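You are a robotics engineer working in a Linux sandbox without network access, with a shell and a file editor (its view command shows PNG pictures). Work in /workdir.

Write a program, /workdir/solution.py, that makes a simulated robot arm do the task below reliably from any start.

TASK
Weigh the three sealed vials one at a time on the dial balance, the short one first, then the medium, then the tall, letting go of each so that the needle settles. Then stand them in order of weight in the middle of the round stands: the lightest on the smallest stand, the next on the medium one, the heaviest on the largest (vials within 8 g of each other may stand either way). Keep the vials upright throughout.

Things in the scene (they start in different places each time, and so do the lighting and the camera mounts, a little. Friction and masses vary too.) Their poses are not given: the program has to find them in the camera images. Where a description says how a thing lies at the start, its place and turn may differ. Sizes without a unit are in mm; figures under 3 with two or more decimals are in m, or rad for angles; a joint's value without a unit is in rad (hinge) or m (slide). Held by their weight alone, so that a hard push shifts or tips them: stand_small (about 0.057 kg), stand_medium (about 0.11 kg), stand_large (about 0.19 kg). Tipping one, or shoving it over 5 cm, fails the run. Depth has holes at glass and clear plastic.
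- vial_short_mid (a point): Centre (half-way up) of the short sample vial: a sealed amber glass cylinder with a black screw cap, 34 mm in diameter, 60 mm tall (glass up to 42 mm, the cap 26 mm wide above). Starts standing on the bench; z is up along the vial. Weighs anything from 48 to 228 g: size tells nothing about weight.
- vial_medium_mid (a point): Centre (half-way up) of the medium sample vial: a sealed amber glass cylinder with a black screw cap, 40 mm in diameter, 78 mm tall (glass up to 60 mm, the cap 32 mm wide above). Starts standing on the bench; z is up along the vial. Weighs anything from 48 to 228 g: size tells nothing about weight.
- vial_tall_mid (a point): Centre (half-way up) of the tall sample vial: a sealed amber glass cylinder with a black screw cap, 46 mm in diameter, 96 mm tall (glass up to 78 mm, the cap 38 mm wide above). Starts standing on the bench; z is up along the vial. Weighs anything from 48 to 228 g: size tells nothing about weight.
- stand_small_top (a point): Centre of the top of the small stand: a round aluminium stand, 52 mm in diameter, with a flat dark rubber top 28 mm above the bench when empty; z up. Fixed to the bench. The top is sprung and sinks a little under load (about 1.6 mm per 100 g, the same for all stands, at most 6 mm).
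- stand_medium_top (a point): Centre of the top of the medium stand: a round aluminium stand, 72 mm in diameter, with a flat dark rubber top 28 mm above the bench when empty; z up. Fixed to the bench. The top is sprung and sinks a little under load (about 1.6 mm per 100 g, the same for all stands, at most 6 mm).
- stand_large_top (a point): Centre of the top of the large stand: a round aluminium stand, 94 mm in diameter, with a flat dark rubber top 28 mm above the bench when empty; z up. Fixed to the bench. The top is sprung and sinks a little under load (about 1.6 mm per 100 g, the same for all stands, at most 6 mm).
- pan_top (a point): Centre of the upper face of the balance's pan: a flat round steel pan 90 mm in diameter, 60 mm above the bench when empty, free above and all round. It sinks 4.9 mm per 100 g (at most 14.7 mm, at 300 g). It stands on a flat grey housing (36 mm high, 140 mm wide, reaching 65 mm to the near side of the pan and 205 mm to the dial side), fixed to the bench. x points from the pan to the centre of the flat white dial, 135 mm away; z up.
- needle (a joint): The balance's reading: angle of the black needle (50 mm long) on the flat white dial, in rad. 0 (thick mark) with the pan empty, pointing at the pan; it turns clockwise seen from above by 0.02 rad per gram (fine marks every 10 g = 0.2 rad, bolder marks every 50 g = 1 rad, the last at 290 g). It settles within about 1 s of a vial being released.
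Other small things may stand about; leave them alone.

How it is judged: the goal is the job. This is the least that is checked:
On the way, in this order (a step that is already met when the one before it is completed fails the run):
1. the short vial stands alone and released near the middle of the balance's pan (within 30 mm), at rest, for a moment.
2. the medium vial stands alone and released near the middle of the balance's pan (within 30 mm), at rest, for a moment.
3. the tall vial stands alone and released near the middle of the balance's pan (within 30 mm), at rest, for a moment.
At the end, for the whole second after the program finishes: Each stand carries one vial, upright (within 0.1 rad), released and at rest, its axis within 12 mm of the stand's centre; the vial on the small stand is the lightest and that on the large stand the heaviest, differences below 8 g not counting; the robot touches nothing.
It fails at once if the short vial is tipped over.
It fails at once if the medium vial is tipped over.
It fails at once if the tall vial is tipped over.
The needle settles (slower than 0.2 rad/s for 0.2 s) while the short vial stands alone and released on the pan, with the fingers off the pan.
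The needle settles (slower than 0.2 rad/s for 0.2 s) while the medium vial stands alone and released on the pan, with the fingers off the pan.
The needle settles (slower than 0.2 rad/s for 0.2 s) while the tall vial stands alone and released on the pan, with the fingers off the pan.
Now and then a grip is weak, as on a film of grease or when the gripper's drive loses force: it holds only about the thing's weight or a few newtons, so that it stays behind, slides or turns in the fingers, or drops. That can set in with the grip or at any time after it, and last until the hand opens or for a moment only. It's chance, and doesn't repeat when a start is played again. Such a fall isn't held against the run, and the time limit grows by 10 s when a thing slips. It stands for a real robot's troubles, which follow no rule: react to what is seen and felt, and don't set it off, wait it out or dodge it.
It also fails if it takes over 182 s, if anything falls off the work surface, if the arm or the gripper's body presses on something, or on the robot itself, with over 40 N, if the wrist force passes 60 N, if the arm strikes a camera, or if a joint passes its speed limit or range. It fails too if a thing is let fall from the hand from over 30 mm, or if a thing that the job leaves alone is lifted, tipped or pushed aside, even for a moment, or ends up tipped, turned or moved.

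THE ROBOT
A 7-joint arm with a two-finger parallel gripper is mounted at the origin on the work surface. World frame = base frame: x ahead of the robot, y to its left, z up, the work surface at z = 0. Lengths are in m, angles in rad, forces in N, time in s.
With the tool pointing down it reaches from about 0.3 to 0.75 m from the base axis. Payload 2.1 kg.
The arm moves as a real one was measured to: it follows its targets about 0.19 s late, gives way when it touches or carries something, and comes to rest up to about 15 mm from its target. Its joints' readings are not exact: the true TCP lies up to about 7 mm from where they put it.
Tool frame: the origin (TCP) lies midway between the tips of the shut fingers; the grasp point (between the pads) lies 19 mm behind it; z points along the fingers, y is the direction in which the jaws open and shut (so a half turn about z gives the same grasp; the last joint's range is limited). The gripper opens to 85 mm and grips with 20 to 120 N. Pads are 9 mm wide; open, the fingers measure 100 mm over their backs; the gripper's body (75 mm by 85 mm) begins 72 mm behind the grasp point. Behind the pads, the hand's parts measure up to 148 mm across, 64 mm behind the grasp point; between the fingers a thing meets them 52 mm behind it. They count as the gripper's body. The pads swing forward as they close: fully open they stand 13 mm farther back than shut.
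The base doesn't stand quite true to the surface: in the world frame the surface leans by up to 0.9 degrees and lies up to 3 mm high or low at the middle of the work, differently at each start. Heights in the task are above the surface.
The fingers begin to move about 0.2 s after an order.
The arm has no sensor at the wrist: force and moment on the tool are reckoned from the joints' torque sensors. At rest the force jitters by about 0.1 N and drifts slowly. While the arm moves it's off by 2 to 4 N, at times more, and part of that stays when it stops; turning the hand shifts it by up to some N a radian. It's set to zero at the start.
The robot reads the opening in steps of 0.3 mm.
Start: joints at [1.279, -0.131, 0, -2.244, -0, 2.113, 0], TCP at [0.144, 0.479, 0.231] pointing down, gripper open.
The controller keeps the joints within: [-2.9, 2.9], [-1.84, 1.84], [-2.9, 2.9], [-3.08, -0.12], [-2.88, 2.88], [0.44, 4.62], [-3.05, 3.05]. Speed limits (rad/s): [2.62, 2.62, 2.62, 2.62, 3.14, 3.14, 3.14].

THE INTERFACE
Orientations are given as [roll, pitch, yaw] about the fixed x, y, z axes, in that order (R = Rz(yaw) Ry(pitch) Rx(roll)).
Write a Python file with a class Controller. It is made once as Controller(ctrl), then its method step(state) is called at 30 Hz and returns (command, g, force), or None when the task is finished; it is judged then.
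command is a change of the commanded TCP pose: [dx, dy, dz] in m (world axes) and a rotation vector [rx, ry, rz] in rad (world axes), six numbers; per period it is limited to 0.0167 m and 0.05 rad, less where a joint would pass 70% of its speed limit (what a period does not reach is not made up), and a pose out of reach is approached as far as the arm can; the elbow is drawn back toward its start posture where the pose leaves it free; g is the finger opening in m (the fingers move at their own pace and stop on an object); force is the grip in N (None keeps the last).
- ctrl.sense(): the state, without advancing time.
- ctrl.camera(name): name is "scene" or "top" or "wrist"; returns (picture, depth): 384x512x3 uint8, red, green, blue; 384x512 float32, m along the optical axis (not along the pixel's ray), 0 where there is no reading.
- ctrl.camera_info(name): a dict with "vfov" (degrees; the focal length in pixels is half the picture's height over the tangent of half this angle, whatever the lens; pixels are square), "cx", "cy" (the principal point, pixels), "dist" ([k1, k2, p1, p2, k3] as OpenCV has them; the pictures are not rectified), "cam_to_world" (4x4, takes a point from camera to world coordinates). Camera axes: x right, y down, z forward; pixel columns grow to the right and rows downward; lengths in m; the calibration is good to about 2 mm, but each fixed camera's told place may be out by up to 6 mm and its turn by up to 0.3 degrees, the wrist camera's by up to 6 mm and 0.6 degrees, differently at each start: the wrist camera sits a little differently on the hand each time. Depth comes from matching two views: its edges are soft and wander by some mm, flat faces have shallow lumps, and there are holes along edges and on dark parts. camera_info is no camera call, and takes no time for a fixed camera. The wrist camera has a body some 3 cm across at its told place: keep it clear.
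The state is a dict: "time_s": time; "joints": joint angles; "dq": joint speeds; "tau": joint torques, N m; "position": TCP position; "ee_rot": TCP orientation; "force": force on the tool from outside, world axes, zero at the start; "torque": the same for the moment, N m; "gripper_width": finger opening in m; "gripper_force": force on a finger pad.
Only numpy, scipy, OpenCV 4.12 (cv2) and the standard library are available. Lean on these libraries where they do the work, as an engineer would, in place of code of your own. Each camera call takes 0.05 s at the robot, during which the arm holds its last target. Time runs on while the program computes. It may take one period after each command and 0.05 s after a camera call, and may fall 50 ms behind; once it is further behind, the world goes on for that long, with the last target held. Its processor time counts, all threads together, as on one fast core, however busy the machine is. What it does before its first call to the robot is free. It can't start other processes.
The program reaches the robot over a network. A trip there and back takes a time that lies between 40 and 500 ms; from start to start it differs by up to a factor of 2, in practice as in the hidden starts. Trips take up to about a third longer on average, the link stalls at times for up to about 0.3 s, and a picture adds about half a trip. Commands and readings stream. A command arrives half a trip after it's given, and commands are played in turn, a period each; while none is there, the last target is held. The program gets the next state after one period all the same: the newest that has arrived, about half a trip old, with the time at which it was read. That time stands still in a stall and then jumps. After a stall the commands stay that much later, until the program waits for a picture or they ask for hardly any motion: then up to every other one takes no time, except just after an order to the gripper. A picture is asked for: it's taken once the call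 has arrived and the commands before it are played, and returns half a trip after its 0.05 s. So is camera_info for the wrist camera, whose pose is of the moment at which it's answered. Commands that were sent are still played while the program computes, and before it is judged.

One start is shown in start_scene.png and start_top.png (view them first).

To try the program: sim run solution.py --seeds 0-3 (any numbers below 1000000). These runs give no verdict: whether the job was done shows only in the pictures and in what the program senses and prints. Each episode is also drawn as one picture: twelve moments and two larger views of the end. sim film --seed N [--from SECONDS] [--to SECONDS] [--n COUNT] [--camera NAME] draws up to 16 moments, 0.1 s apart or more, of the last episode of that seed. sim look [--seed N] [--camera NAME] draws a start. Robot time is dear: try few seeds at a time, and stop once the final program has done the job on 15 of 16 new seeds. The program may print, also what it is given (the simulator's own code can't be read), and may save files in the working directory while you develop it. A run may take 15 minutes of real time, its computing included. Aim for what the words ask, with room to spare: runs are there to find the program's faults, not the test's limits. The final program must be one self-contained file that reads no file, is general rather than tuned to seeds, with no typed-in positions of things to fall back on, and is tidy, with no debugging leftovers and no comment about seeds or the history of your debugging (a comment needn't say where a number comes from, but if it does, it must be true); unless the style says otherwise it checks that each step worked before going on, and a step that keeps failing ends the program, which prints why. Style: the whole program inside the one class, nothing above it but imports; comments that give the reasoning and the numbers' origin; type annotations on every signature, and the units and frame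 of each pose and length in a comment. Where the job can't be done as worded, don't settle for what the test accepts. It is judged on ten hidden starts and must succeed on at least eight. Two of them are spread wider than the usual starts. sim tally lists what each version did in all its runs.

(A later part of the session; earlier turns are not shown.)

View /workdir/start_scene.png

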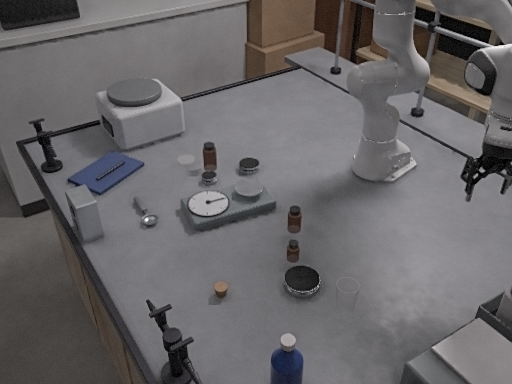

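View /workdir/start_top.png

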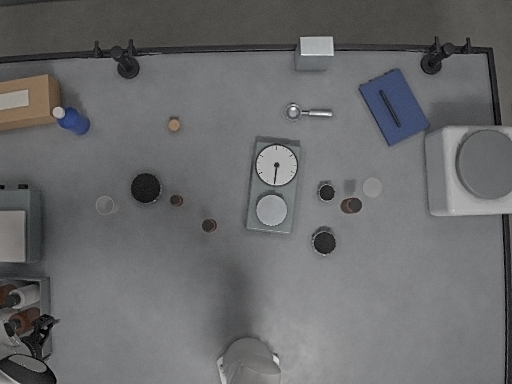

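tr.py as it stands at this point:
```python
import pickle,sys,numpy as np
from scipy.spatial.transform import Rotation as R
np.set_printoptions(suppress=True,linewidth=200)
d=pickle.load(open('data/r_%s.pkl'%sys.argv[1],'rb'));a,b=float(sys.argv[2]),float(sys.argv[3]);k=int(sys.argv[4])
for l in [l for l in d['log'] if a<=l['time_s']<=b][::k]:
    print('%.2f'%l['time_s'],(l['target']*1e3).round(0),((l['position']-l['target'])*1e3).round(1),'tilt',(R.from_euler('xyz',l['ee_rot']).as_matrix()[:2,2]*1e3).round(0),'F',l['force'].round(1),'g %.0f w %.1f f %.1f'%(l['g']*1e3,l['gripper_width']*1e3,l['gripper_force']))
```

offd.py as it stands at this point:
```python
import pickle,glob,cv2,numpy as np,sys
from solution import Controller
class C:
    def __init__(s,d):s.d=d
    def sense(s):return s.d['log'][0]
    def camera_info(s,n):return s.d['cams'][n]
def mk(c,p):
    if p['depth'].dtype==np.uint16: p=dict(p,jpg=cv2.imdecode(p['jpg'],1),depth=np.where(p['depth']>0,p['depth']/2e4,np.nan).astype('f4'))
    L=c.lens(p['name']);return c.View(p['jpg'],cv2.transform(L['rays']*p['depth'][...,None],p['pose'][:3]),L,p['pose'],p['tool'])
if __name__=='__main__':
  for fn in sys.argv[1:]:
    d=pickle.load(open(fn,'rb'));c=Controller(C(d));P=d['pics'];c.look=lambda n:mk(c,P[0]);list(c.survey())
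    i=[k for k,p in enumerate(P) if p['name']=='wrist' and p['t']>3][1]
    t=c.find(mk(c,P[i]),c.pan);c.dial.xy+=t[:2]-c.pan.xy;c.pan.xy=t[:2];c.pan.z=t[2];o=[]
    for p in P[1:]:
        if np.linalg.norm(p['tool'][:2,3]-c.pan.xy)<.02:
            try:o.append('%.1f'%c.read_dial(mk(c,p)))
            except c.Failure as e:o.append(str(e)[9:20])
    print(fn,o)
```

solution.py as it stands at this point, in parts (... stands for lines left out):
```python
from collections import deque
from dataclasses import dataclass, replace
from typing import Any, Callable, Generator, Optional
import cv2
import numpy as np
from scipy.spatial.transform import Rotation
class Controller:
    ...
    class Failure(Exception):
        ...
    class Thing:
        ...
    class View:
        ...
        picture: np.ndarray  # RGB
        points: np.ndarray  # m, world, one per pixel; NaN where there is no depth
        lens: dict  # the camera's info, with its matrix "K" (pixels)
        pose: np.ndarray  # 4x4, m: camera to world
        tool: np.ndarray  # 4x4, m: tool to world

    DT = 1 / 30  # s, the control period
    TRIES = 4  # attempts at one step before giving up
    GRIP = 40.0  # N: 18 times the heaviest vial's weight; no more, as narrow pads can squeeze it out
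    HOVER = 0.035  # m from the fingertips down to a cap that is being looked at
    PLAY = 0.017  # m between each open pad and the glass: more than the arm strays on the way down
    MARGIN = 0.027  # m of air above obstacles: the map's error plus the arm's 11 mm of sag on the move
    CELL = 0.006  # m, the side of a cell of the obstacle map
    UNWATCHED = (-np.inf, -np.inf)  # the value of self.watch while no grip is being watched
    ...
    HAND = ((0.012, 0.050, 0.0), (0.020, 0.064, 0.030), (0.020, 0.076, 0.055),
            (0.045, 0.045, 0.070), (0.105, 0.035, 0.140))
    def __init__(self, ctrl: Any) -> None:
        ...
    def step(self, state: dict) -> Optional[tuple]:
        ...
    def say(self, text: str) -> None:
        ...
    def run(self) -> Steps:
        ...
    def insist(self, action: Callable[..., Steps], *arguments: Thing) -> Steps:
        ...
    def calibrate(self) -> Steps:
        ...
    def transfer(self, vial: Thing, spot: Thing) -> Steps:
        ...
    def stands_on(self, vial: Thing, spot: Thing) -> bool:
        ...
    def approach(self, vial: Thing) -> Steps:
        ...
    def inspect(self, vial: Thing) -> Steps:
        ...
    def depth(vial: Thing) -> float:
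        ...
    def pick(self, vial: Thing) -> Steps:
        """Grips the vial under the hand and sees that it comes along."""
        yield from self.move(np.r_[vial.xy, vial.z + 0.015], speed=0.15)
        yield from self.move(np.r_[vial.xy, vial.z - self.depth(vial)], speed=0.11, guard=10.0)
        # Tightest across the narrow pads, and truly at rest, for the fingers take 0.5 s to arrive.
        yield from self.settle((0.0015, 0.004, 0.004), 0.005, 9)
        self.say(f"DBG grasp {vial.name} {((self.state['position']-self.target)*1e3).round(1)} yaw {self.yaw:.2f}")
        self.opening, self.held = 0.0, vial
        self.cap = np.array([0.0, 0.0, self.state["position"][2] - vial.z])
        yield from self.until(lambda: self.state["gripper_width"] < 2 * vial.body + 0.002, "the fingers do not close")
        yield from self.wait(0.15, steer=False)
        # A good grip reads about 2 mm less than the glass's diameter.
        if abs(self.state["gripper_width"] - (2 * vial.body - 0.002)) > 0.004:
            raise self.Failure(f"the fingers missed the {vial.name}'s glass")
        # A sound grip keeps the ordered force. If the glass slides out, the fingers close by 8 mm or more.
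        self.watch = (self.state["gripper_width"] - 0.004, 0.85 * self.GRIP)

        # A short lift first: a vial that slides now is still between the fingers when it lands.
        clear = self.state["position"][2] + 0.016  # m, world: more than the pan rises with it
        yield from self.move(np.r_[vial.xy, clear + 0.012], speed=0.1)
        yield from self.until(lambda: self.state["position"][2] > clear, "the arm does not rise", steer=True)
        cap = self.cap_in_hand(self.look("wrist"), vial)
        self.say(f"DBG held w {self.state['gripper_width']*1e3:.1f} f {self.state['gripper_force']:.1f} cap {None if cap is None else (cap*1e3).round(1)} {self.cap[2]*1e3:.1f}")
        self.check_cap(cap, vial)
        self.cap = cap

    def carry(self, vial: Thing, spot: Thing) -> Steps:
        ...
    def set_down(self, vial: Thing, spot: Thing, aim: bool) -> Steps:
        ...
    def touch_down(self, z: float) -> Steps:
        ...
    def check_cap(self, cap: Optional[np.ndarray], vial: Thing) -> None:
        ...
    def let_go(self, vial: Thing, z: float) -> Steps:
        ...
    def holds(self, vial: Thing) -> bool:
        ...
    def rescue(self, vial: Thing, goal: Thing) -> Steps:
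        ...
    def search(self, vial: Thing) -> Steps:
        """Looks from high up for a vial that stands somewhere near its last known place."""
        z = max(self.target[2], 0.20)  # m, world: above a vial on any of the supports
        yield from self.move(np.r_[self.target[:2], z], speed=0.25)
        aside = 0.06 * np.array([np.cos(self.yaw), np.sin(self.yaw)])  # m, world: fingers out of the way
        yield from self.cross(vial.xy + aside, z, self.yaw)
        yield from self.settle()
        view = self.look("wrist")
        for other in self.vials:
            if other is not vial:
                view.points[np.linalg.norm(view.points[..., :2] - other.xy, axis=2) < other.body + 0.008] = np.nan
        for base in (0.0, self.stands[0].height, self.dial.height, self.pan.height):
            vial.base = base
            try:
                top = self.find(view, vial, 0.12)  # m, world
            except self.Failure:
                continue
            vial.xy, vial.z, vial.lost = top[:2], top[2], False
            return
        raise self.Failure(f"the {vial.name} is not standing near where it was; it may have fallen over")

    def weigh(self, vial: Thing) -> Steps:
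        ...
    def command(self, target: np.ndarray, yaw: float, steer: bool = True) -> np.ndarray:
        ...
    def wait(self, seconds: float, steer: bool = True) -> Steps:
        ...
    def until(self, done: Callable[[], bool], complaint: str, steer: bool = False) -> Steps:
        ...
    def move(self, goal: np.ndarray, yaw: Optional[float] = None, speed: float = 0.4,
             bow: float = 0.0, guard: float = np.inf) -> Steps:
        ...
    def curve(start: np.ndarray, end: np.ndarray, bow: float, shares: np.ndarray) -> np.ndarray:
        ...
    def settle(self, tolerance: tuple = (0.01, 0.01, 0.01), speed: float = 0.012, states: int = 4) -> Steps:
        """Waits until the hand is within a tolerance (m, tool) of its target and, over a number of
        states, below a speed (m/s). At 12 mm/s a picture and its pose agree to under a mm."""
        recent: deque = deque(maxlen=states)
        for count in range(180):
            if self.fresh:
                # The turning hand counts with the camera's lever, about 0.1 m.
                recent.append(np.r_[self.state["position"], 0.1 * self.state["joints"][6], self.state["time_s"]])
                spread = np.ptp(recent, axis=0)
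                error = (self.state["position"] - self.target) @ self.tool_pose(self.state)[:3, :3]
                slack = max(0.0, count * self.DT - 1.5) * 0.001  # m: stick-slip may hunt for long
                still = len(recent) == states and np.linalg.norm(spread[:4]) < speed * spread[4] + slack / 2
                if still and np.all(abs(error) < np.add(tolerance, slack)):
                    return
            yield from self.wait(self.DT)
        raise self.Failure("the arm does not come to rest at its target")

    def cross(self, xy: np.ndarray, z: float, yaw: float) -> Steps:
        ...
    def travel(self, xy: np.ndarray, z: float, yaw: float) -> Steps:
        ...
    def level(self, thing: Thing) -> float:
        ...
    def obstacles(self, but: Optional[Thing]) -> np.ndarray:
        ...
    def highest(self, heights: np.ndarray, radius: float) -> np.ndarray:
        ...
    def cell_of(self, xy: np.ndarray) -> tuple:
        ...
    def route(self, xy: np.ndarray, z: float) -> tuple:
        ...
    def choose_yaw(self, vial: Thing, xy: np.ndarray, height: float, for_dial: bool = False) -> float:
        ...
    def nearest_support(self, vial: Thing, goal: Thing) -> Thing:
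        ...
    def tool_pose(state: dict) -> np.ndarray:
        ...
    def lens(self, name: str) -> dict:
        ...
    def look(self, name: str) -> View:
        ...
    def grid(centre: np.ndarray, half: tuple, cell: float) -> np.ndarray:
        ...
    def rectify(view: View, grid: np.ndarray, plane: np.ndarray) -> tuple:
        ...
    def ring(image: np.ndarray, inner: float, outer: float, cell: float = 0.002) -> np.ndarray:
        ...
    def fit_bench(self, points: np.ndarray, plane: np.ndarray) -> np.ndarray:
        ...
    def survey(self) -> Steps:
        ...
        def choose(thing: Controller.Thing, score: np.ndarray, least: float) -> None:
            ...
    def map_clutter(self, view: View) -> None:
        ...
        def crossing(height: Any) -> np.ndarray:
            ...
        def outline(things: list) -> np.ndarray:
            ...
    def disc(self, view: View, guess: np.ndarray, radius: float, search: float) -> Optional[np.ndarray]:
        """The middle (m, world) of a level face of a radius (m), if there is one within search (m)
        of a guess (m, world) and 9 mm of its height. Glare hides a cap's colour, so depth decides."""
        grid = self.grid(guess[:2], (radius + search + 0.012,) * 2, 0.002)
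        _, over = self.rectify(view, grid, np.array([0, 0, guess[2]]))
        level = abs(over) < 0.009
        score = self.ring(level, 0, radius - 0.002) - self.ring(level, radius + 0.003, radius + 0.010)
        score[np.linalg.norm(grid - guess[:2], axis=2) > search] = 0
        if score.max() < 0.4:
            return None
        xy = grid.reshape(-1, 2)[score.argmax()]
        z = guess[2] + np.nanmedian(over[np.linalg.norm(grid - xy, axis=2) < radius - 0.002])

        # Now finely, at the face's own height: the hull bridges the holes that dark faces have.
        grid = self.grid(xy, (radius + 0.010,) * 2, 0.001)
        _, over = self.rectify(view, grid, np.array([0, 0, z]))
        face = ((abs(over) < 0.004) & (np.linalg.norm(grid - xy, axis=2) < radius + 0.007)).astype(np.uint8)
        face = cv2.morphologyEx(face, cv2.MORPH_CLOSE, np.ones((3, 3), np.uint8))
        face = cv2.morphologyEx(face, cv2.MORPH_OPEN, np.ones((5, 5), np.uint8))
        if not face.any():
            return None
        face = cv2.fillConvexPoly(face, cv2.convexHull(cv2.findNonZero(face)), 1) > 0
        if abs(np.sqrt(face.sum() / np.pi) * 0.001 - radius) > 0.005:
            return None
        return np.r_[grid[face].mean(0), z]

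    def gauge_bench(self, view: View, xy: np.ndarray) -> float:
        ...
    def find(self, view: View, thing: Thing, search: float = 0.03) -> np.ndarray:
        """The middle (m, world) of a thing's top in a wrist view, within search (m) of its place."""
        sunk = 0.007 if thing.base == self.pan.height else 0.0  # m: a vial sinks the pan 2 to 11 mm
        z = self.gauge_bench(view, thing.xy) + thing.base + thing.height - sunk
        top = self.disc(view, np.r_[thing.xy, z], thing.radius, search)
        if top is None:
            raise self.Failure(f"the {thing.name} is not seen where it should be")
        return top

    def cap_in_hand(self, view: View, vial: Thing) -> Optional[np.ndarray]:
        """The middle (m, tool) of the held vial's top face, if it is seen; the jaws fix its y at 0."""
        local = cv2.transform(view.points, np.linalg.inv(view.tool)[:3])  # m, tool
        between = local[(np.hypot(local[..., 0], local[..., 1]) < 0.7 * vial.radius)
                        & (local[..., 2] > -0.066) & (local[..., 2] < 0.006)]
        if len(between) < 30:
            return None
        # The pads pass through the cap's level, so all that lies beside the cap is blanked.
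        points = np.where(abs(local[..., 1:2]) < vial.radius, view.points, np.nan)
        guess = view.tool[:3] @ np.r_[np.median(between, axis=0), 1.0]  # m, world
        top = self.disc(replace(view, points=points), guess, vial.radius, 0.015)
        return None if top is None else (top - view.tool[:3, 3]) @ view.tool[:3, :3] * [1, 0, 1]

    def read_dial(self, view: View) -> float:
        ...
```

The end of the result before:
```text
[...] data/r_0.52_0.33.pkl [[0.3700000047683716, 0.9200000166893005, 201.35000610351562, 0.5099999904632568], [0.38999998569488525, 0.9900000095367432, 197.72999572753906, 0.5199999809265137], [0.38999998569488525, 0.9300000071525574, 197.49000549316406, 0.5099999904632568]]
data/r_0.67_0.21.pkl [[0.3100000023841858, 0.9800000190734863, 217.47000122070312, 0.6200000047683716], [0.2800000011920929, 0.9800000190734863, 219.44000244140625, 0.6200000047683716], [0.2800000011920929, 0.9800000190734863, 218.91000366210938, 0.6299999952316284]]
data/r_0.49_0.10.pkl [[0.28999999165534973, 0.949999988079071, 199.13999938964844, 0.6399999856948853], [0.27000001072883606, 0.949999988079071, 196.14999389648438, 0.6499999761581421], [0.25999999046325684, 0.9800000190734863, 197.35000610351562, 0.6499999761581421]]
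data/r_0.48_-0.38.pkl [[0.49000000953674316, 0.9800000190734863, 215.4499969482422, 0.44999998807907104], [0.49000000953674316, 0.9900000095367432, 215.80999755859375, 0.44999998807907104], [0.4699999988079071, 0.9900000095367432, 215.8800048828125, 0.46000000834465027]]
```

```bash
cd /workdir; cat > inj.py <<'E'

_B2=Controller
class Controller(_B2):
    def step(s,st):
        r=super().step(st)
        if r is None: return r
        s.n=getattr(s,'n',0);s.left=getattr(s,'left',0);s.was=getattr(s,'was',None)
        if s.held and not s.was: s.n+=1; s.done=False
        s.was=s.held
        if s.held and s.n in (1,4,8) and not s.done and s.held.z is not None and np.linalg.norm(st['position'][:2]-s.held.xy)>0.025:
            s.done=True;s.left=9 if s.n!=4 else 2;print('INJECT',s.n,round(st['time_s'],1),st['position'].round(3))
        if s.left>0:
            s.left-=1;return r[0],2*s.held.body+.004 if s.held else r[1],r[2]
        return r
E
cat solution.py devtail.py inj.py > devi.py; sim run devi.py --seeds 14-16 > o.txt 2>&1; grep -vE "DBG (grasp|held|[0-9])" o.txt
```

```text
seed 14: ran (52.88 s, 0.73 s of it while the program computed)
  peaks (forces smoothed over 0.04 s; joint_speed as a share of its limit): {'wrist_N': 5.14, 'joint_speed': 0.44}
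  printed:
    [  7.1 s] DBG mount [ 1.27695413 -0.2293767 ] lift -0.0015852986323464397 shift [ 4.25441319 -8.89238141]
    INJECT 1 14.9 [0.537 0.219 0.096]
    [ 15.2 s] Trouble: the grip on the short vial has lost force.
    [ 15.3 s] DBG rescue to pan [0.52625441 0.08110762] from [0.52630638 0.08162763 0.10090186]
    [ 15.6 s] DBG gap -3.0 cap [-10.3  -0.  -11.9]
    [ 15.6 s] DBG release [-4.9 -6.2 -3.6]
    [ 17.4 s] The short vial is on the pan, 9.2 mm from the aim.
    [ 18.0 s] The short vial weighs 78 g.
    [ 23.2 s] DBG gap 84.1 cap [ -1.7  -0.  -42.3]
    [ 25.9 s] DBG release [4.1 1.5 0.9]
    [ 27.9 s] The short vial is on the bench, 5.2 mm from the aim.
    [ 37.2 s] DBG gap 31.9 cap [  0.2  -0.  -58. ]
    [ 39.8 s] DBG release [ 1.2  0.2 -2. ]
    [ 41.8 s] The medium vial is on the pan, 2.4 mm from the aim.
    [ 42.4 s] The medium vial weighs 196 g.
    INJECT 4 47.1 [0.534 0.107 0.112]
    [ 47.4 s] Trouble: the grip on the medium vial has lost force.
    [ 47.5 s] DBG rescue to bench [0.63733894 0.31608031] from [0.61334959 0.26432467 0.1132185 ]
    [ 47.8 s] Trouble: the medium vial has slid out of its grip.
    [ 50.7 s] Trouble: the medium vial is not standing near where it was; it may have fallen over.
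    [ 51.2 s] Trouble: the medium vial is not standing near where it was; it may have fallen over.
    [ 51.5 s] Giving up: transfer failed 4 times, the last time because the medium vial is not standing near where it was; it may have fallen over.
    saved 0.54_0.25
seed 15: ran (89.68 s, 0.45 s of it while the program computed)
  peaks (forces smoothed over 0.04 s; joint_speed as a share of its limit): {'wrist_N': 7.97, 'joint_speed': 0.44}
  printed:
    [  7.1 s] DBG mount [-1.06325371  6.5716305 ] lift 0.0007630166062671392 shift [ 0.11406261 -7.1216618 ]
    INJECT 1 14.1 [0.463 0.098 0.109]
    [ 14.4 s] Trouble: the grip on the short vial has lost force.
    [ 14.5 s] DBG rescue to pan [0.56811406 0.06687834] from [0.56811406 0.06687834 0.10653516]
    [ 14.8 s] DBG gap -4.9 cap [ -0.6  -0.  -15.6]
    [ 14.8 s] DBG release [-8.4 -2.4 -5.1]
    [ 16.5 s] The short vial is on the pan, 8.2 mm from the aim.
    [ 17.2 s] The short vial weighs 110 g.
    [ 22.4 s] DBG gap 93.5 cap [ -2.4  -0.  -42.1]
    [ 25.0 s] DBG release [0.8 0.4 0.3]
    [ 27.0 s] The short vial is on the bench, 3.0 mm from the aim.
    [ 37.2 s] DBG gap 23.6 cap [ -4.2  -0.  -53.7]
    [ 39.9 s] DBG release [ 3.7 -0.7 -1.9]
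    [ 41.9 s] The medium vial is on the pan, 5.3 mm from the aim.
    [ 42.5 s] The medium vial weighs 132 g.
    [ 45.5 s] Trouble: the grip on the medium vial has lost force.
    [ 45.6 s] DBG rescue to place it came from [0.57113871 0.06248534] from [0.57113871 0.06248534 0.08388046]
    [ 45.7 s] DBG gap -0.4 cap [ -2.1  -0.  -51.8]
    [ 45.7 s] DBG release [ 1.7  0.  -0.4]
    [ 54.1 s] DBG gap 93.7 cap [ -2.5  -0.  -53.3]
    [ 56.9 s] DBG release [ 3.  -2.2  0.5]
    [ 58.9 s] The medium vial is on the bench, 5.7 mm from the aim.
    [ 69.8 s] DBG gap 28.0 cap [ -6.2  -0.  -53.6]
    [ 72.4 s] DBG release [ 3.   0.9 -2. ]
    [ 74.3 s] The tall vial is on the pan, 4.7 mm from the aim.
    [ 74.9 s] The tall vial weighs 123 g.
    [ 77.9 s] Trouble: the grip on the tall vial has lost force.
    [ 78.0 s] DBG rescue to place it came from [0.5713473  0.06346663] from [0.5713473  0.06346663 0.1047179 ]
    [ 78.1 s] DBG gap 0.4 cap [ -2.7  -0.  -52.2]
    [ 78.1 s] DBG release [ 1.2  0.4 -0.1]
    INJECT 8 84.4 [0.562 0.089 0.126]
    [ 84.7 s] Trouble: the grip on the tall vial has lost force.
    [ 84.8 s] DBG rescue to medium stand [0.53411406 0.22487834] from [0.51016466 0.17985139 0.13257072]
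    [ 85.1 s] Trouble: the tall vial has slid out of its grip.
    [ 88.0 s] Trouble: the tall vial is not standing near where it was; it may have fallen over.
    [ 88.3 s] Giving up: transfer failed 4 times, the last time because the tall vial is not standing near where it was; it may have fallen over.
    saved 0.43_0.11
seed 16: stopped at 27.26 s: the force at the wrist passed 60 N (27.26 s, 0.64 s of it while the program computed)
  peaks (forces smoothed over 0.04 s; joint_speed as a share of its limit): {'wrist_N': 60.09, 'joint_speed': 0.58}
  printed:
    [  6.9 s] DBG mount [2.74717825 0.66430828] lift -0.0007336838732650407 shift [ 2.61105817 -1.16857122]
    INJECT 1 13.6 [ 0.534 -0.239  0.107]
    [ 13.8 s] Trouble: the grip on the short vial has lost force.
    [ 13.9 s] DBG rescue to pan [ 0.50861106 -0.08116857] from [ 0.51566576 -0.0973977   0.11342507]
    [ 14.3 s] Trouble: the short vial has slid out of its grip.
    [ 16.8 s] DBG room [-11, -19, 30, 30, 30]
    [ 18.3 s] Trouble: the short vial is not seen where it should be.
    [ 20.2 s] DBG room [-12, -20, 30, 30, 30]
seed 14 drawn, picture: /workdir/pics/film_63_14.png
seed 15 drawn, picture: /workdir/pics/film_63_15.png
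seed 16 drawn, picture: /workdir/pics/film_63_16.png
3 run
```

```bash
cd /workdir; sim film --seed 16 --from 13.3 --to 27.2 --n 16 --camera wrist;  sim film --seed 14 --from 46.8 --to 50.5 --n 16 --camera scene; sim film --seed 15 --from 84.2 --to 88 --n 16 --camera wrist; grep -A14 "seed 16: " o.txt | tail -4; python3 tr.py 0.43_0.11 84 86 1
```

```text
picture: /workdir/pics/part_1_16.png
picture: /workdir/pics/part_2_14.png
picture: /workdir/pics/part_3_15.png
    [ 18.3 s] Trouble: the short vial is not seen where it should be.
    [ 20.2 s] DBG room [-12, -20, 30, 30, 30]
seed 14 drawn, picture: /workdir/pics/film_63_14.png
seed 15 drawn, picture: /workdir/pics/film_63_15.png
84.03 [561.  84. 133.] [ 16.1 -20.3 -10.9] tilt [13.  2.] F [-3.  -2.9 -0.7] g 0 w 44.6 f 43.3
84.06 [558.  90. 133.] [ 19.  -26.3 -10.4] tilt [13.  2.] F [-3.2 -2.7 -0.8] g 0 w 44.6 f 43.3
84.10 [555.  96. 133.] [ 22.1 -32.6  -9.5] tilt [13.  2.] F [-3.  -2.8 -1. ] g 0 w 44.6 f 43.3
84.12 [551. 103. 133.] [ 25.5 -39.1  -9. ] tilt [12.  2.] F [-3.  -3.  -0.9] g 0 w 44.6 f 43.3
84.17 [547. 110. 133.] [ 28.6 -45.3  -8.2] tilt [12.  3.] F [-2.8 -3.7 -0.7] g 0 w 44.6 f 43.3
84.20 [543. 118. 133.] [ 31.7 -51.3  -7.7] tilt [12.  3.] F [-2.4 -3.6 -0.7] g 0 w 44.6 f 43.3
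84.22 [539. 125. 133.] [ 34.7 -57.3  -7.4] tilt [12.  3.] F [-2.4 -4.  -0.8] g 0 w 44.6 f 43.3
84.26 [536. 132. 133.] [ 37.1 -62.2  -7.1] tilt [11.  4.] F [-2.4 -3.6 -0.1] g 0 w 44.6 f 43.3
84.30 [532. 139. 133.] [ 38.4 -65.3  -6.9] tilt [10.  5.] F [-1.7 -3.2 -0.1] g 0 w 44.6 f 43.3
84.33 [528. 146. 133.] [ 40.3 -69.1  -6.8] tilt [9. 5.] F [-1.  -3.6 -0.2] g 0 w 44.6 f 43.3
84.36 [525. 153. 133.] [ 40.9 -70.8  -6.7] tilt [7. 6.] F [-0.8 -4.1 -0.8] g 0 w 44.6 f 43.3
84.40 [521. 159. 133.] [ 40.1 -69.7  -6.7] tilt [5. 6.] F [-1.4 -3.8 -1.1] g 0 w 44.6 f 43.3
84.43 [519. 164. 133.] [ 39.3 -68.5  -6.6] tilt [3. 6.] F [-1.7 -4.1  0.3] g 0 w 44.6 f 43.3
84.47 [516. 169. 133.] [ 37.9 -66.   -6.4] tilt [1. 7.] F [-1.9 -4.   0.4] g 0 w 44.6 f 43.3
84.49 [514. 173. 133.] [ 36.9 -64.3  -6.3] tilt [0. 7.] F [-1.8 -4.3  0.2] g 0 w 44.6 f 43.3
84.53 [512. 176. 133.] [ 33.2 -57.4  -6.1] tilt [-2.  7.] F [-1.5 -3.3  0.3] g 0 w 44.6 f 43.3
84.57 [511. 178. 133.] [ 30.  -51.5  -5.9] tilt [-3.  6.] F [-1.5 -2.5 -0.8] g 0 w 44.6 f 43.3
84.59 [510. 179. 133.] [ 27.4 -46.8  -5.7] tilt [-5.  6.] F [-1.6 -3.  -0.6] g 0 w 44.6 f 43.3
84.63 [510. 180. 133.] [ 22.1 -37.2  -5.3] tilt [-6.  6.] F [-1.5 -2.4 -1.4] g 0 w 44.6 f 43.3
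84.66 [510. 180. 133.] [ 18.9 -31.5  -5. ] tilt [-7.  6.] F [-2.2 -1.9 -0.4] g 0 w 44.6 f 43.3
84.69 [510. 180. 133.] [ 14.8 -24.3  -4.6] tilt [-7.  5.] F [-2.9 -1.2 -0.5] g 0 w 44.6 f 43.3
84.73 [510. 180. 133.] [ 10.  -16.2  -4.1] tilt [-8.  5.] F [-3.  -2.8  0. ] g 0 w 46.9 f 0.0
84.76 [510. 180. 133.] [  7.5 -11.9  -3.7] tilt [-8.  4.] F [-3.3 -2.8 -0.4] g 0 w 49.2 f 0.0
84.79 [510. 180. 133.] [ 4.6 -6.9 -2.9] tilt [-8.  4.] F [-2.8 -2.4 -0.9] g 0 w 49.9 f 0.2
84.83 [510. 180. 133.] [ 1.6 -1.9 -2.4] tilt [-7.  4.] F [-2.6 -2.4 -0.6] g 0 w 49.9 f 0.0
85.08 [510. 180. 135.] [-2.6  3.7  1.1] tilt [0. 4.] F [-2.1 -3.4  0.3] g 0 w 40.2 f 0.0
85.12 [510. 180. 137.] [-2.6  3.4 -1.2] tilt [1. 4.] F [-2.1 -3.3  0.3] g 0 w 35.2 f 0.0
85.14 [510. 180. 137.] [-2.6  3.3 -1.1] tilt [1. 4.] F [-2.  -3.4  0.2] g 0 w 31.5 f 0.0
85.17 [510. 180. 137.] [-2.6  3.1 -1.1] tilt [1. 4.] F [-2.1 -3.4  0.2] g 0 w 26.5 f 0.0
85.21 [510. 180. 137.] [-2.6  3.  -1.2] tilt [1. 4.] F [-2.  -3.2  0.2] g 0 w 21.4 f 0.0
85.25 [510. 180. 137.] [-2.7  2.9 -1.2] tilt [0. 4.] F [-2.  -3.3  0.2] g 80 w 15.4 f 0.0
85.28 [510. 180. 137.] [-2.7  2.9 -1.3] tilt [0. 4.] F [-2.1 -3.3  0.2] g 80 w 10.4 f 0.0
85.32 [510. 180. 137.] [-2.6  2.8 -1.2] tilt [0. 4.] F [-2.  -3.2  0.1] g 80 w 5.4 f 0.0
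85.35 [510. 180. 137.] [-2.6  2.7 -1.1] tilt [1. 4.] F [-1.9 -3.2  0.2] g 80 w 1.0 f 0.0
85.38 [510. 180. 137.] [-2.4  2.6 -0.8] tilt [1. 4.] F [-2.1 -3.2  0.2] g 80 w 0.0 f 0.0
85.42 [510. 180. 137.] [-2.2  2.4 -0.5] tilt [2. 5.] F [-2.2 -3.1  0.3] g 80 w 0.0 f 0.0
85.44 [510. 180. 137.] [-2.1  2.3 -0.2] tilt [2. 5.] F [-2.  -2.9  0.2] g 80 w 0.0 f 0.0
85.48 [510. 180. 137.] [-1.8  2.   0.2] tilt [3. 5.] F [-1.8 -2.8  0.3] g 80 w 0.0 f 0.0
85.52 [510. 180. 137.] [-1.6  1.7  0.4] tilt [4. 5.] F [-2.1 -2.8  0.2] g 80 w 0.0 f 0.0
85.54 [510. 180. 137.] [-1.5  1.6  0.6] tilt [4. 5.] F [-2.1 -2.5  0.1] g 80 w 0.0 f 0.0
85.58 [510. 180. 137.] [-1.3  1.3  0.8] tilt [4. 5.] F [-2.1 -2.6  0.2] g 80 w 2.3 f 0.0
85.62 [510. 180. 137.] [-1.2  1.1  1. ] tilt [5. 5.] F [-2.2 -2.4  0.3] g 80 w 7.0 f 0.0
85.64 [510. 180. 137.] [-1.1  1.   1. ] tilt [5. 5.] F [-2.1 -2.3  0.5] g 80 w 11.1 f 0.0
85.68 [510. 180. 137.] [-1.   0.8  1. ] tilt [5. 5.] F [-2.3 -2.   0.4] g 80 w 17.1 f 0.0
85.72 [510. 180. 137.] [-1.   0.7  1. ] tilt [5. 5.] F [-2.3 -2.1  0.6] g 80 w 22.1 f 0.0
85.75 [510. 180. 137.] [-1.   0.5  1. ] tilt [5. 5.] F [-2.3 -2.1  0.5] g 80 w 27.1 f 0.0
85.78 [510. 180. 137.] [-0.9  0.4  1. ] tilt [5. 5.] F [-2.3 -2.   0.5] g 80 w 32.2 f 0.0
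85.82 [510. 180. 137.] [-0.9  0.3  1. ] tilt [5. 5.] F [-2.3 -2.   0.5] g 80 w 37.2 f 0.0
85.85 [510. 180. 137.] [-0.8  0.2  1. ] tilt [5. 5.] F [-2.3 -2.   0.6] g 80 w 42.2 f 0.0
85.88 [510. 180. 137.] [-0.8  0.1  1. ] tilt [5. 5.] F [-2.4 -2.   0.5] g 80 w 47.2 f 0.0
85.91 [510. 180. 137.] [-0.8  0.   1. ] tilt [5. 5.] F [-2.2 -2.1  0.6] g 80 w 50.9 f 0.0
85.95 [510. 180. 137.] [-0.7 -0.1  1. ] tilt [5. 5.] F [-2.4 -2.2  0.8] g 80 w 57.3 f 0.0
85.97 [510. 180. 137.] [-0.7 -0.2  1. ] tilt [5. 5.] F [-2.4 -2.2  0.7] g 80 w 61.0 f 0.0
```

View /workdir/pics/part_1_16.png

View /workdir/pics/part_2_14.png

View /workdir/pics/part_3_15.png

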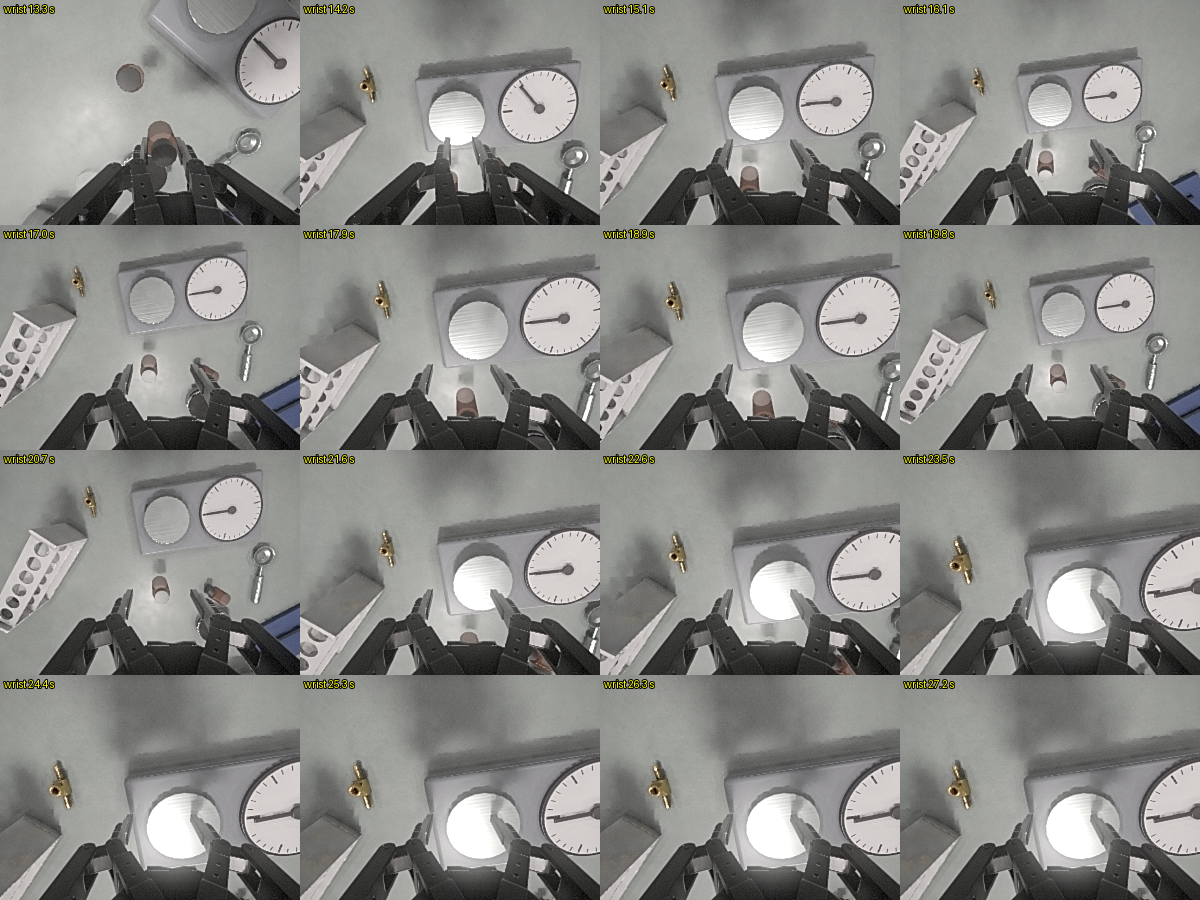

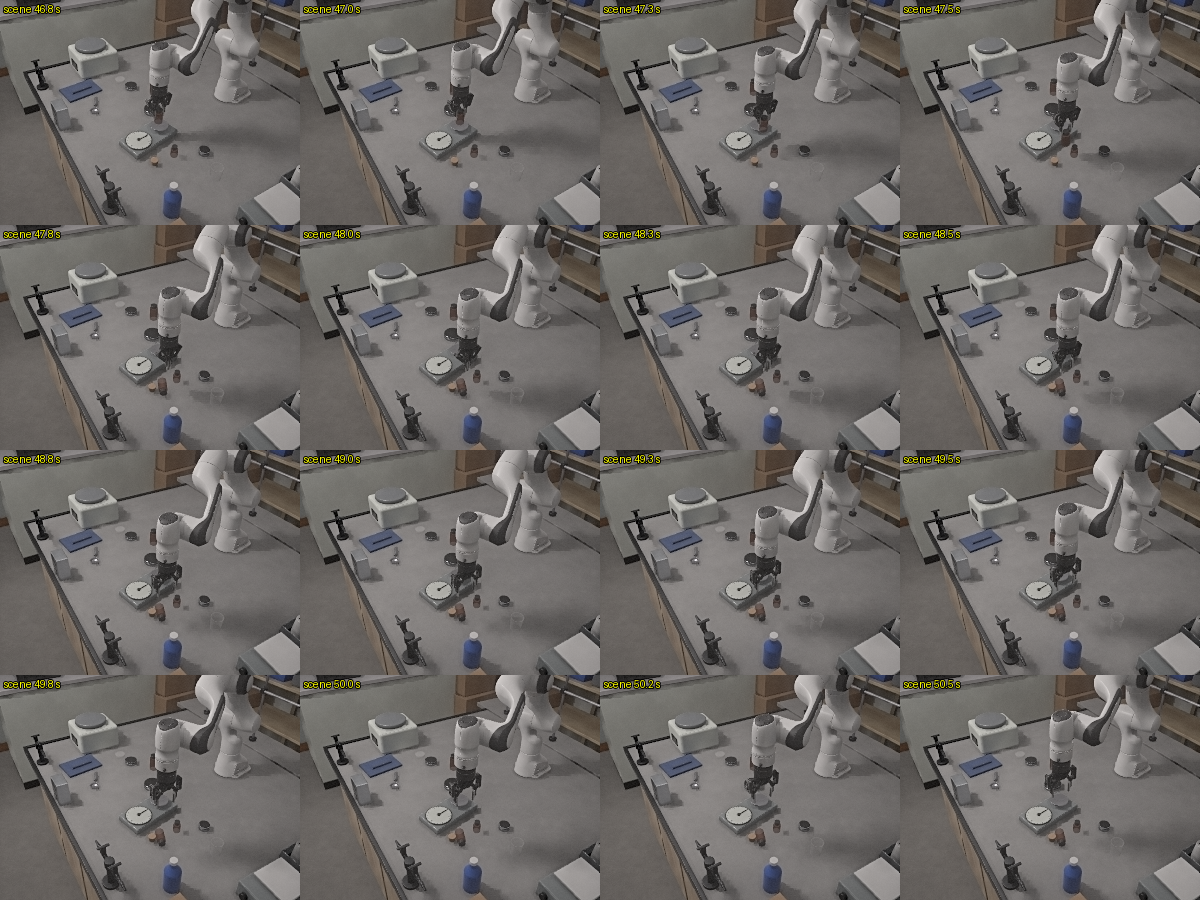

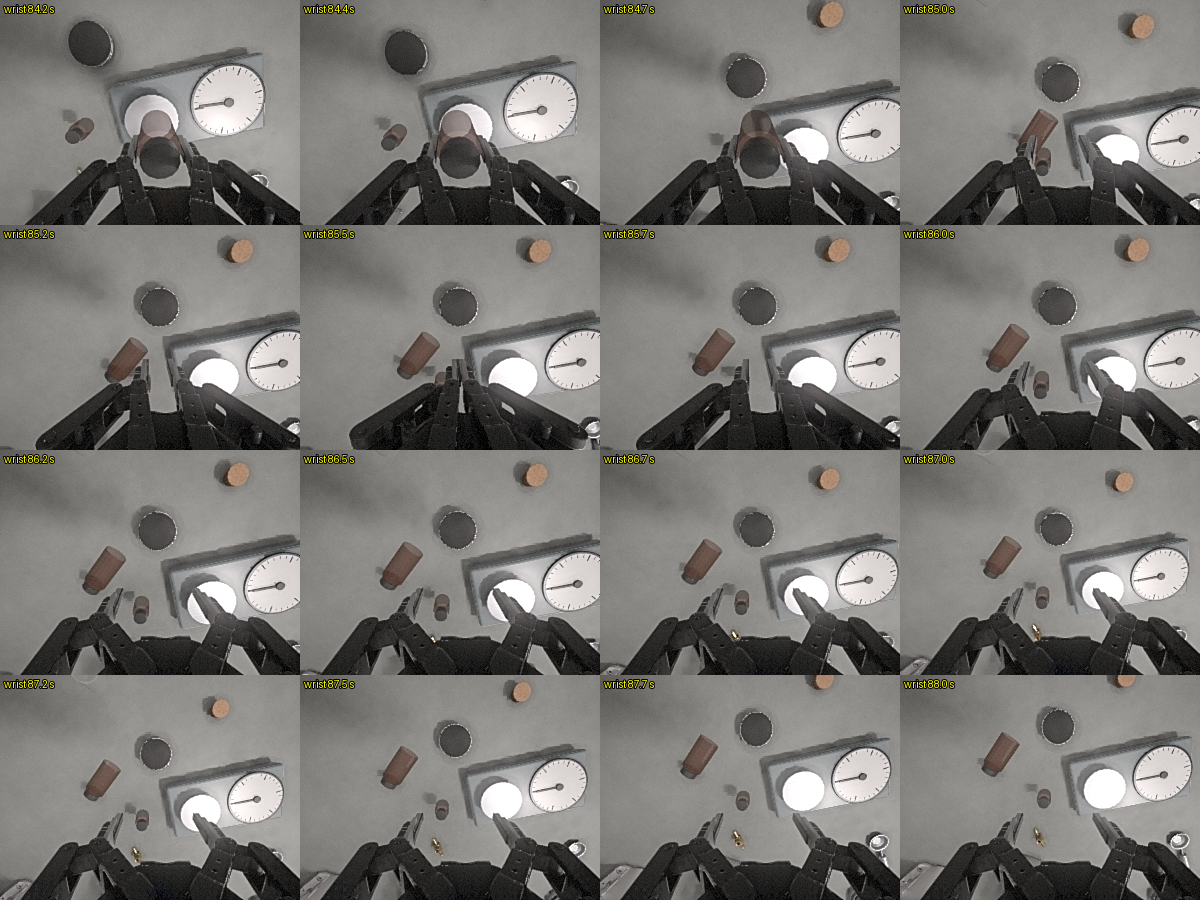

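```bash
cd /workdir; grep -E "grasp|held" o.txt | paste - - | cut -c1-170; python3 - <<'E'
s=open('solution.py').read()
def rep(a,b):
    global s
    assert s.count(a)==1,a
    s=s.replace(a,b)
rep('''        score = self.ring(level, 0, radius - 0.002) - self.ring(level, radius + 0.003, radius + 0.010)
''','''        # The surround counts double, so that the edge or corner of a larger face does not pass.
        score = self.ring(level, 0, radius - 0.002) - 2 * self.ring(level, radius + 0.004, radius + 0.010)
''')
rep('''        for count in range(180):
''','''        for count in range(180):
            if self.state["force"][2] > 12.0:  # N, world: in free air it reads under 5
                yield from self.move(self.target + [0, 0, 0.03], speed=0.15)
                raise self.Failure("the hand presses on something")
''')
rep("TRIES = 4  # attempts at one step before giving up","TRIES = 6  # attempts at one step before giving up; one dropped vial can use up three")
rep("z = max(self.target[2], 0.20)  # m, world: above a vial on any of the supports","z = max(self.target[2], 0.24)  # m, world: clear of a vial on any support, with a wide view")
rep("self.find(view, vial, 0.12)","self.find(view, vial, 0.16)")
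open('solution.py','w').write(s)
E
cat > g.py <<'E'
from offd import *
src=open('solution.py').read().replace("        if score.max() < 0.4:","        LOG.append((radius,round(float(score.max()),2)))\n        if score.max() < 0.4:");LOG=[];exec(src)
for fn in sys.argv[1:]:
    d=pickle.load(open(fn,'rb'));c=Controller(C(d));P=d['pics'];c.look=lambda n:mk(c,P[0]);list(c.survey());res={}
    for p in P[1:]:
        if p['name']!='wrist':continue
        v=mk(c,p);l=[l for l in d['log'] if l['time_s']<p['t']][-1];xy=p['tool'][:2,3]
        LOG.clear()
        try:
            if l['held']:
                c.cap_in_hand(v,[x for x in c.vials if x.name==l['held']][0])
                if LOG:res.setdefault('hand',[]).append(LOG[-1][1])
                for s in c.stands:
                    if s.radius<np.linalg.norm(s.xy-xy)<s.radius+.03 and abs((xy-s.xy)@p['tool'][:2,1])<.015: c.find(v,s);res.setdefault('stand',[]).append(LOG[-1][1])
            else:
                for s in c.vials:
                    if np.linalg.norm(s.xy-xy)<.02: c.find(v,s);res.setdefault('vial',[]).append(LOG[-1][1])
        except c.Failure as e: print(p['t'],e)
    print(fn,{k:(min(v),len(v)) for k,v in res.items()})
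E
python3 g.py $(ls -t data/r_* | head -14); python3 - <<'E'
import pickle,glob,numpy as np
print(max(max(l['force'][2] for l in pickle.load(open(f,'rb'))['log'] if l['position'][2]>.13) for f in glob.glob('/workdir/data/r_*')))
E
```

```text
    [ 12.2 s] DBG grasp short vial [ 0.7  0.6 -2.2] yaw -1.58	    [ 13.5 s] DBG held w 32.2 f 40.7 cap [ -1.9  -0.  -46.4] -46.2
    [ 20.2 s] DBG grasp short vial [ 0.1 -0.1  1.3] yaw -1.56	    [ 21.6 s] DBG held w 32.2 f 42.4 cap [ -2.2  -0.  -42.5] -42.7
    [ 33.3 s] DBG grasp medium vial [ 1.8  1.4 -4. ] yaw -1.71	    [ 34.7 s] DBG held w 38.9 f 41.7 cap [  0.2  -0.  -58. ] -59.0
    [ 44.6 s] DBG grasp medium vial [1.4 0.  3.2] yaw -1.56	    [ 46.0 s] DBG held w 38.5 f 42.8 cap [ -2.6  -0.  -51.3] -51.8
    [ 11.2 s] DBG grasp short vial [-0.1 -0.1  4. ] yaw -1.17	    [ 12.6 s] DBG held w 31.8 f 41.0 cap [ -3.   -0.  -43.1] -40.0
    [ 19.3 s] DBG grasp short vial [-0.7  0.1  1. ] yaw -2.06	    [ 20.7 s] DBG held w 31.8 f 43.8 cap [ -2.5  -0.  -41.9] -43.0
    [ 32.2 s] DBG grasp medium vial [ 0.3 -0.9  0.6] yaw -1.91	    [ 33.7 s] DBG held w 38.5 f 41.1 cap [ -4.5  -0.  -53.8] -54.4
    [ 44.7 s] DBG grasp medium vial [0.9 0.2 2.6] yaw -2.06	    [ 49.7 s] DBG grasp medium vial [1.3 0.4 1.6] yaw -2.06
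    [ 51.1 s] DBG held w 38.5 f 42.5 cap [ -2.4  -0.  -53.4] -53.4	    [ 65.1 s] DBG grasp tall vial [1.8 2.  1.8] yaw -0.56
    [ 66.6 s] DBG held w 44.6 f 42.2 cap [ -5.9  -0.  -53.6] -53.2	    [ 77.1 s] DBG grasp tall vial [0.2 0.1 2.4] yaw -2.06
    [ 82.0 s] DBG grasp tall vial [1.7 0.1 1.9] yaw -2.06	    [ 83.4 s] DBG held w 44.6 f 43.3 cap [ -2.4  -0.  -53.4] -53.1
    [ 10.9 s] DBG grasp short vial [ 2.3 -0.4  3.3] yaw -1.01	    [ 12.3 s] DBG held w 31.8 f 41.8 cap [ -3.8   0.  -40.2] -40.7
data/r_0.43_0.11.pkl {'vial': (0.99, 5), 'hand': (0.99, 13), 'stand': (1.0, 1)}
data/r_0.54_0.25.pkl {'vial': (0.99, 3), 'hand': (0.15, 8)}
data/r_0.53_0.42.pkl {'vial': (0.99, 7), 'hand': (0.99, 19), 'stand': (0.99, 3)}
data/r_0.51_-0.20.pkl {'vial': (0.99, 7), 'hand': (0.98, 20), 'stand': (0.99, 3)}
data/r_0.52_-0.27.pkl {'vial': (0.99, 8), 'hand': (0.98, 21), 'stand': (0.99, 3)}
data/r_0.44_-0.07.pkl {'vial': (0.99, 7), 'hand': (0.92, 22), 'stand': (0.98, 4)}
data/r_0.46_-0.22.pkl {'vial': (0.99, 8), 'hand': (0.98, 21), 'stand': (0.98, 3)}
data/r_0.54_-0.17.pkl {'vial': (0.99, 7), 'hand': (0.89, 19), 'stand': (0.99, 3)}
data/r_0.43_-0.21.pkl {'vial': (0.99, 7), 'hand': (0.99, 19), 'stand': (0.99, 2)}
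data/r_0.42_0.05.pkl {'vial': (0.99, 7), 'hand': (0.98, 19), 'stand': (0.98, 3)}
data/r_0.43_-0.07.pkl {'vial': (1.0, 1), 'hand': (0.98, 2)}
data/r_0.67_0.21.pkl {'vial': (0.99, 7), 'hand': (0.97, 19), 'stand': (0.99, 3)}
data/r_0.52_0.33.pkl {'vial': (0.99, 8), 'hand': (0.97, 21), 'stand': (0.97, 3)}
data/r_0.49_0.10.pkl {'vial': (0.98, 7), 'hand': (0.96, 19), 'stand': (0.98, 3)}
3.517344951867206
```

```bash
cd /workdir; python3 - <<'E'
s=open('solution.py').read()
def between(a,b,new):
    global s
    i=s.index(a);j=s.index(b,i);s=s[:i]+new+s[j:]
def rep(a,b):
    global s
    assert s.count(a)==1,a
    s=s.replace(a,b)
between("        # Tightest across","        yield from self.until(lambda: self.state[\"gripper_width\"] < 2",'''        # A slippery vial that is off the narrow pads' middle is squeezed out, so the hand is centred
        # by sight, and comes truly to rest: the fingers take 0.5 s to arrive.
        for _ in range(3):
            yield from self.settle((0.0015, 0.004, 0.004), 0.005, 9)
            view = self.look("wrist")
            cap = self.cap_in_hand(view, vial)
            if cap is None:
                yield from self.let_go(vial, vial.z + self.HOVER)
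                raise self.Failure(f"the {vial.name} is not seen between the open fingers")
            self.say(f"DBG grasp {vial.name} {((self.state['position']-self.target)*1e3).round(1)} cap {(cap*1e3).round(1)}")
            if abs(cap[0]) < 0.002:
                break
            along = view.tool[:3, 0] * [1, 1, 0]  # world: tool x, level
            yield from self.move(self.target + along * ((view.tool[:3, 3] - self.target) @ along + cap[0]))
        self.opening, self.held, self.cap = 0.0, vial, cap
''')
rep('''yield from self.move(np.r_[vial.xy, clear + 0.012], speed=0.1)''','''yield from self.move(np.r_[self.target[:2], clear + 0.012], speed=0.1)''')
rep('''        return None if top is None else (top - view.tool[:3, 3]) @ view.tool[:3, :3] * [1, 0, 1]
''','''        if top is None:
            return None
        # From this close the top 4 mm of the cap's near side count as face, which pulls the
        # middle about 1.5 mm toward the camera.
        return (top - view.tool[:3, 3]) @ view.tool[:3, :3] * [1, 0, 1] + [0.0015, 0, 0]
''')
rep('''"""The middle (m, tool) of the held vial's top face, if it is seen; the jaws fix its y at 0."""''','''"""The middle (m, tool) of the cap between the fingers, if it is seen; the jaws set its y to 0."""''')
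open('solution.py','w').write(s)
E
sed -i 's/s.n in (1,4,8)/s.n in (1,)/' inj.py; cat solution.py devtail.py inj.py > devi.py; sim run devi.py --seeds 16,17,18 > o.txt 2>&1; grep -vE "DBG (held|gap|release|[0-9])" o.txt
```

```text
seed 16: ran (21.17 s, 0.57 s of it while the program computed)
  peaks (forces smoothed over 0.04 s; joint_speed as a share of its limit): {'wrist_N': 5.9, 'joint_speed': 0.57}
  printed:
    [  6.8 s] DBG mount [2.66924888 0.66143832] lift -0.0006117493736197224 shift [ 2.80561807 -1.07558788]
    [ 12.0 s] DBG grasp short vial [ 1.1  0.7 -1.3] cap [ -0.7   0.  -45.4]
    INJECT 1 14.7 [ 0.535 -0.24   0.105]
    [ 15.0 s] Trouble: the grip on the short vial has lost force.
    [ 15.1 s] DBG rescue to pan [ 0.50880562 -0.08107559] from [ 0.51580889 -0.09735042  0.11167867]
    [ 15.4 s] Trouble: the short vial has slid out of its grip.
    [ 18.2 s] Trouble: the short vial is not standing near where it was; it may have fallen over.
    [ 18.6 s] Trouble: the short vial is not standing near where it was; it may have fallen over.
    [ 19.1 s] Trouble: the short vial is not standing near where it was; it may have fallen over.
    [ 19.5 s] Trouble: the short vial is not standing near where it was; it may have fallen over.
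    [ 19.8 s] Giving up: transfer failed 6 times, the last time because the short vial is not standing near where it was; it may have fallen over.
    saved 0.53_-0.27
seed 17: ran (119.27 s, 0.69 s of it while the program computed)
  peaks (forces smoothed over 0.04 s; joint_speed as a share of its limit): {'wrist_N': 7.11, 'joint_speed': 0.44}
  printed:
    [  7.1 s] DBG mount [-4.15586332  0.73254582] lift 0.00865862384785265 shift [  9.14404864 -14.473641  ]
    [ 11.8 s] DBG grasp short vial [-0.1  0.4 -0.9] cap [  1.3   0.  -45.4]
    INJECT 1 14.7 [ 0.458 -0.125  0.105]
    [ 15.0 s] Trouble: the grip on the short vial has lost force.
    [ 15.1 s] DBG rescue to pan [0.59114405 0.01552636] from [ 0.56856598 -0.01008417  0.10694884]
    [ 15.5 s] Trouble: the short vial has slid out of its grip.
    [ 18.4 s] DBG room [8, 30, 30, 30, 30]
    [ 21.7 s] DBG grasp short vial [ 1.  -0.5  2.8] cap [  1.    0.  -41.4]
    [ 28.8 s] The short vial is on the pan, 0.1 mm from the aim.
    [ 29.3 s] The short vial weighs 97 g.
    [ 31.2 s] DBG grasp short vial [-0.9  0.1  0.8] cap [ -1.5   0.  -45. ]
    [ 39.0 s] The short vial is on the bench, 1.4 mm from the aim.
    [ 43.1 s] DBG grasp medium vial [ 3.  -1.4  2.6] cap [  0.    0.  -51.2]
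    [ 51.0 s] The medium vial is on the pan, 1.2 mm from the aim.
    [ 51.5 s] The medium vial weighs 160 g.
    [ 53.6 s] DBG grasp medium vial [0.9 0.1 3.4] cap [  0.    0.  -52.1]
    [ 61.5 s] The medium vial is on the bench, 2.5 mm from the aim.
    [ 66.4 s] DBG grasp tall vial [-0.5  0.7 -1.8] cap [ -0.6   0.  -57.9]
    [ 75.2 s] The tall vial is on the pan, 3.0 mm from the aim.
    [ 75.7 s] The tall vial weighs 133 g.
    [ 77.8 s] DBG grasp tall vial [1.2 0.1 0.4] cap [ -1.1   0.  -55.2]
    [ 87.6 s] The tall vial is on the medium stand, 2.9 mm from the aim.
    [ 93.1 s] DBG grasp medium vial [-0.5 -0.1 -0.6] cap [ -1.7   0.  -56.1]
    [103.7 s] The medium vial is on the large stand, 2.0 mm from the aim.
    [107.9 s] DBG grasp short vial [ 1.3 -0.5  1.4] cap [ -1.6   0.  -42.6]
    [117.6 s] The short vial is on the small stand, 2.2 mm from the aim.
    [117.6 s] Done.
    saved 0.44_-0.14
seed 18: ran (21.68 s, 0.57 s of it while the program computed)
  peaks (forces smoothed over 0.04 s; joint_speed as a share of its limit): {'wrist_N': 5.79, 'joint_speed': 0.44}
  printed:
    [  7.5 s] DBG mount [ 3.10875569 -0.15015469] lift 0.012208220074961085 shift [-2.43883523 -8.12362805]
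    [ 11.8 s] DBG grasp short vial [-0.6  0.9  4. ] cap [  0.    0.  -41.7]
    INJECT 1 14.8 [0.469 0.232 0.104]
    [ 15.1 s] Trouble: the grip on the short vial has lost force.
    [ 15.2 s] DBG rescue to pan [0.54556116 0.01187637] from [0.52482974 0.07416161 0.1087186 ]
    [ 15.5 s] Trouble: the short vial has slid out of its grip.
    [ 18.5 s] Trouble: the short vial is not standing near where it was; it may have fallen over.
    [ 19.0 s] Trouble: the short vial is not standing near where it was; it may have fallen over.
    [ 19.5 s] Trouble: the short vial is not standing near where it was; it may have fallen over.
    [ 20.0 s] Trouble: the short vial is not standing near where it was; it may have fallen over.
    [ 20.3 s] Giving up: transfer failed 6 times, the last time because the short vial is not standing near where it was; it may have fallen over.
    saved 0.46_0.26
seed 16 drawn, picture: /workdir/pics/film_66_16.png
seed 17 drawn, picture: /workdir/pics/film_66_17.png
seed 18 drawn, picture: /workdir/pics/film_66_18.png
3 run
```

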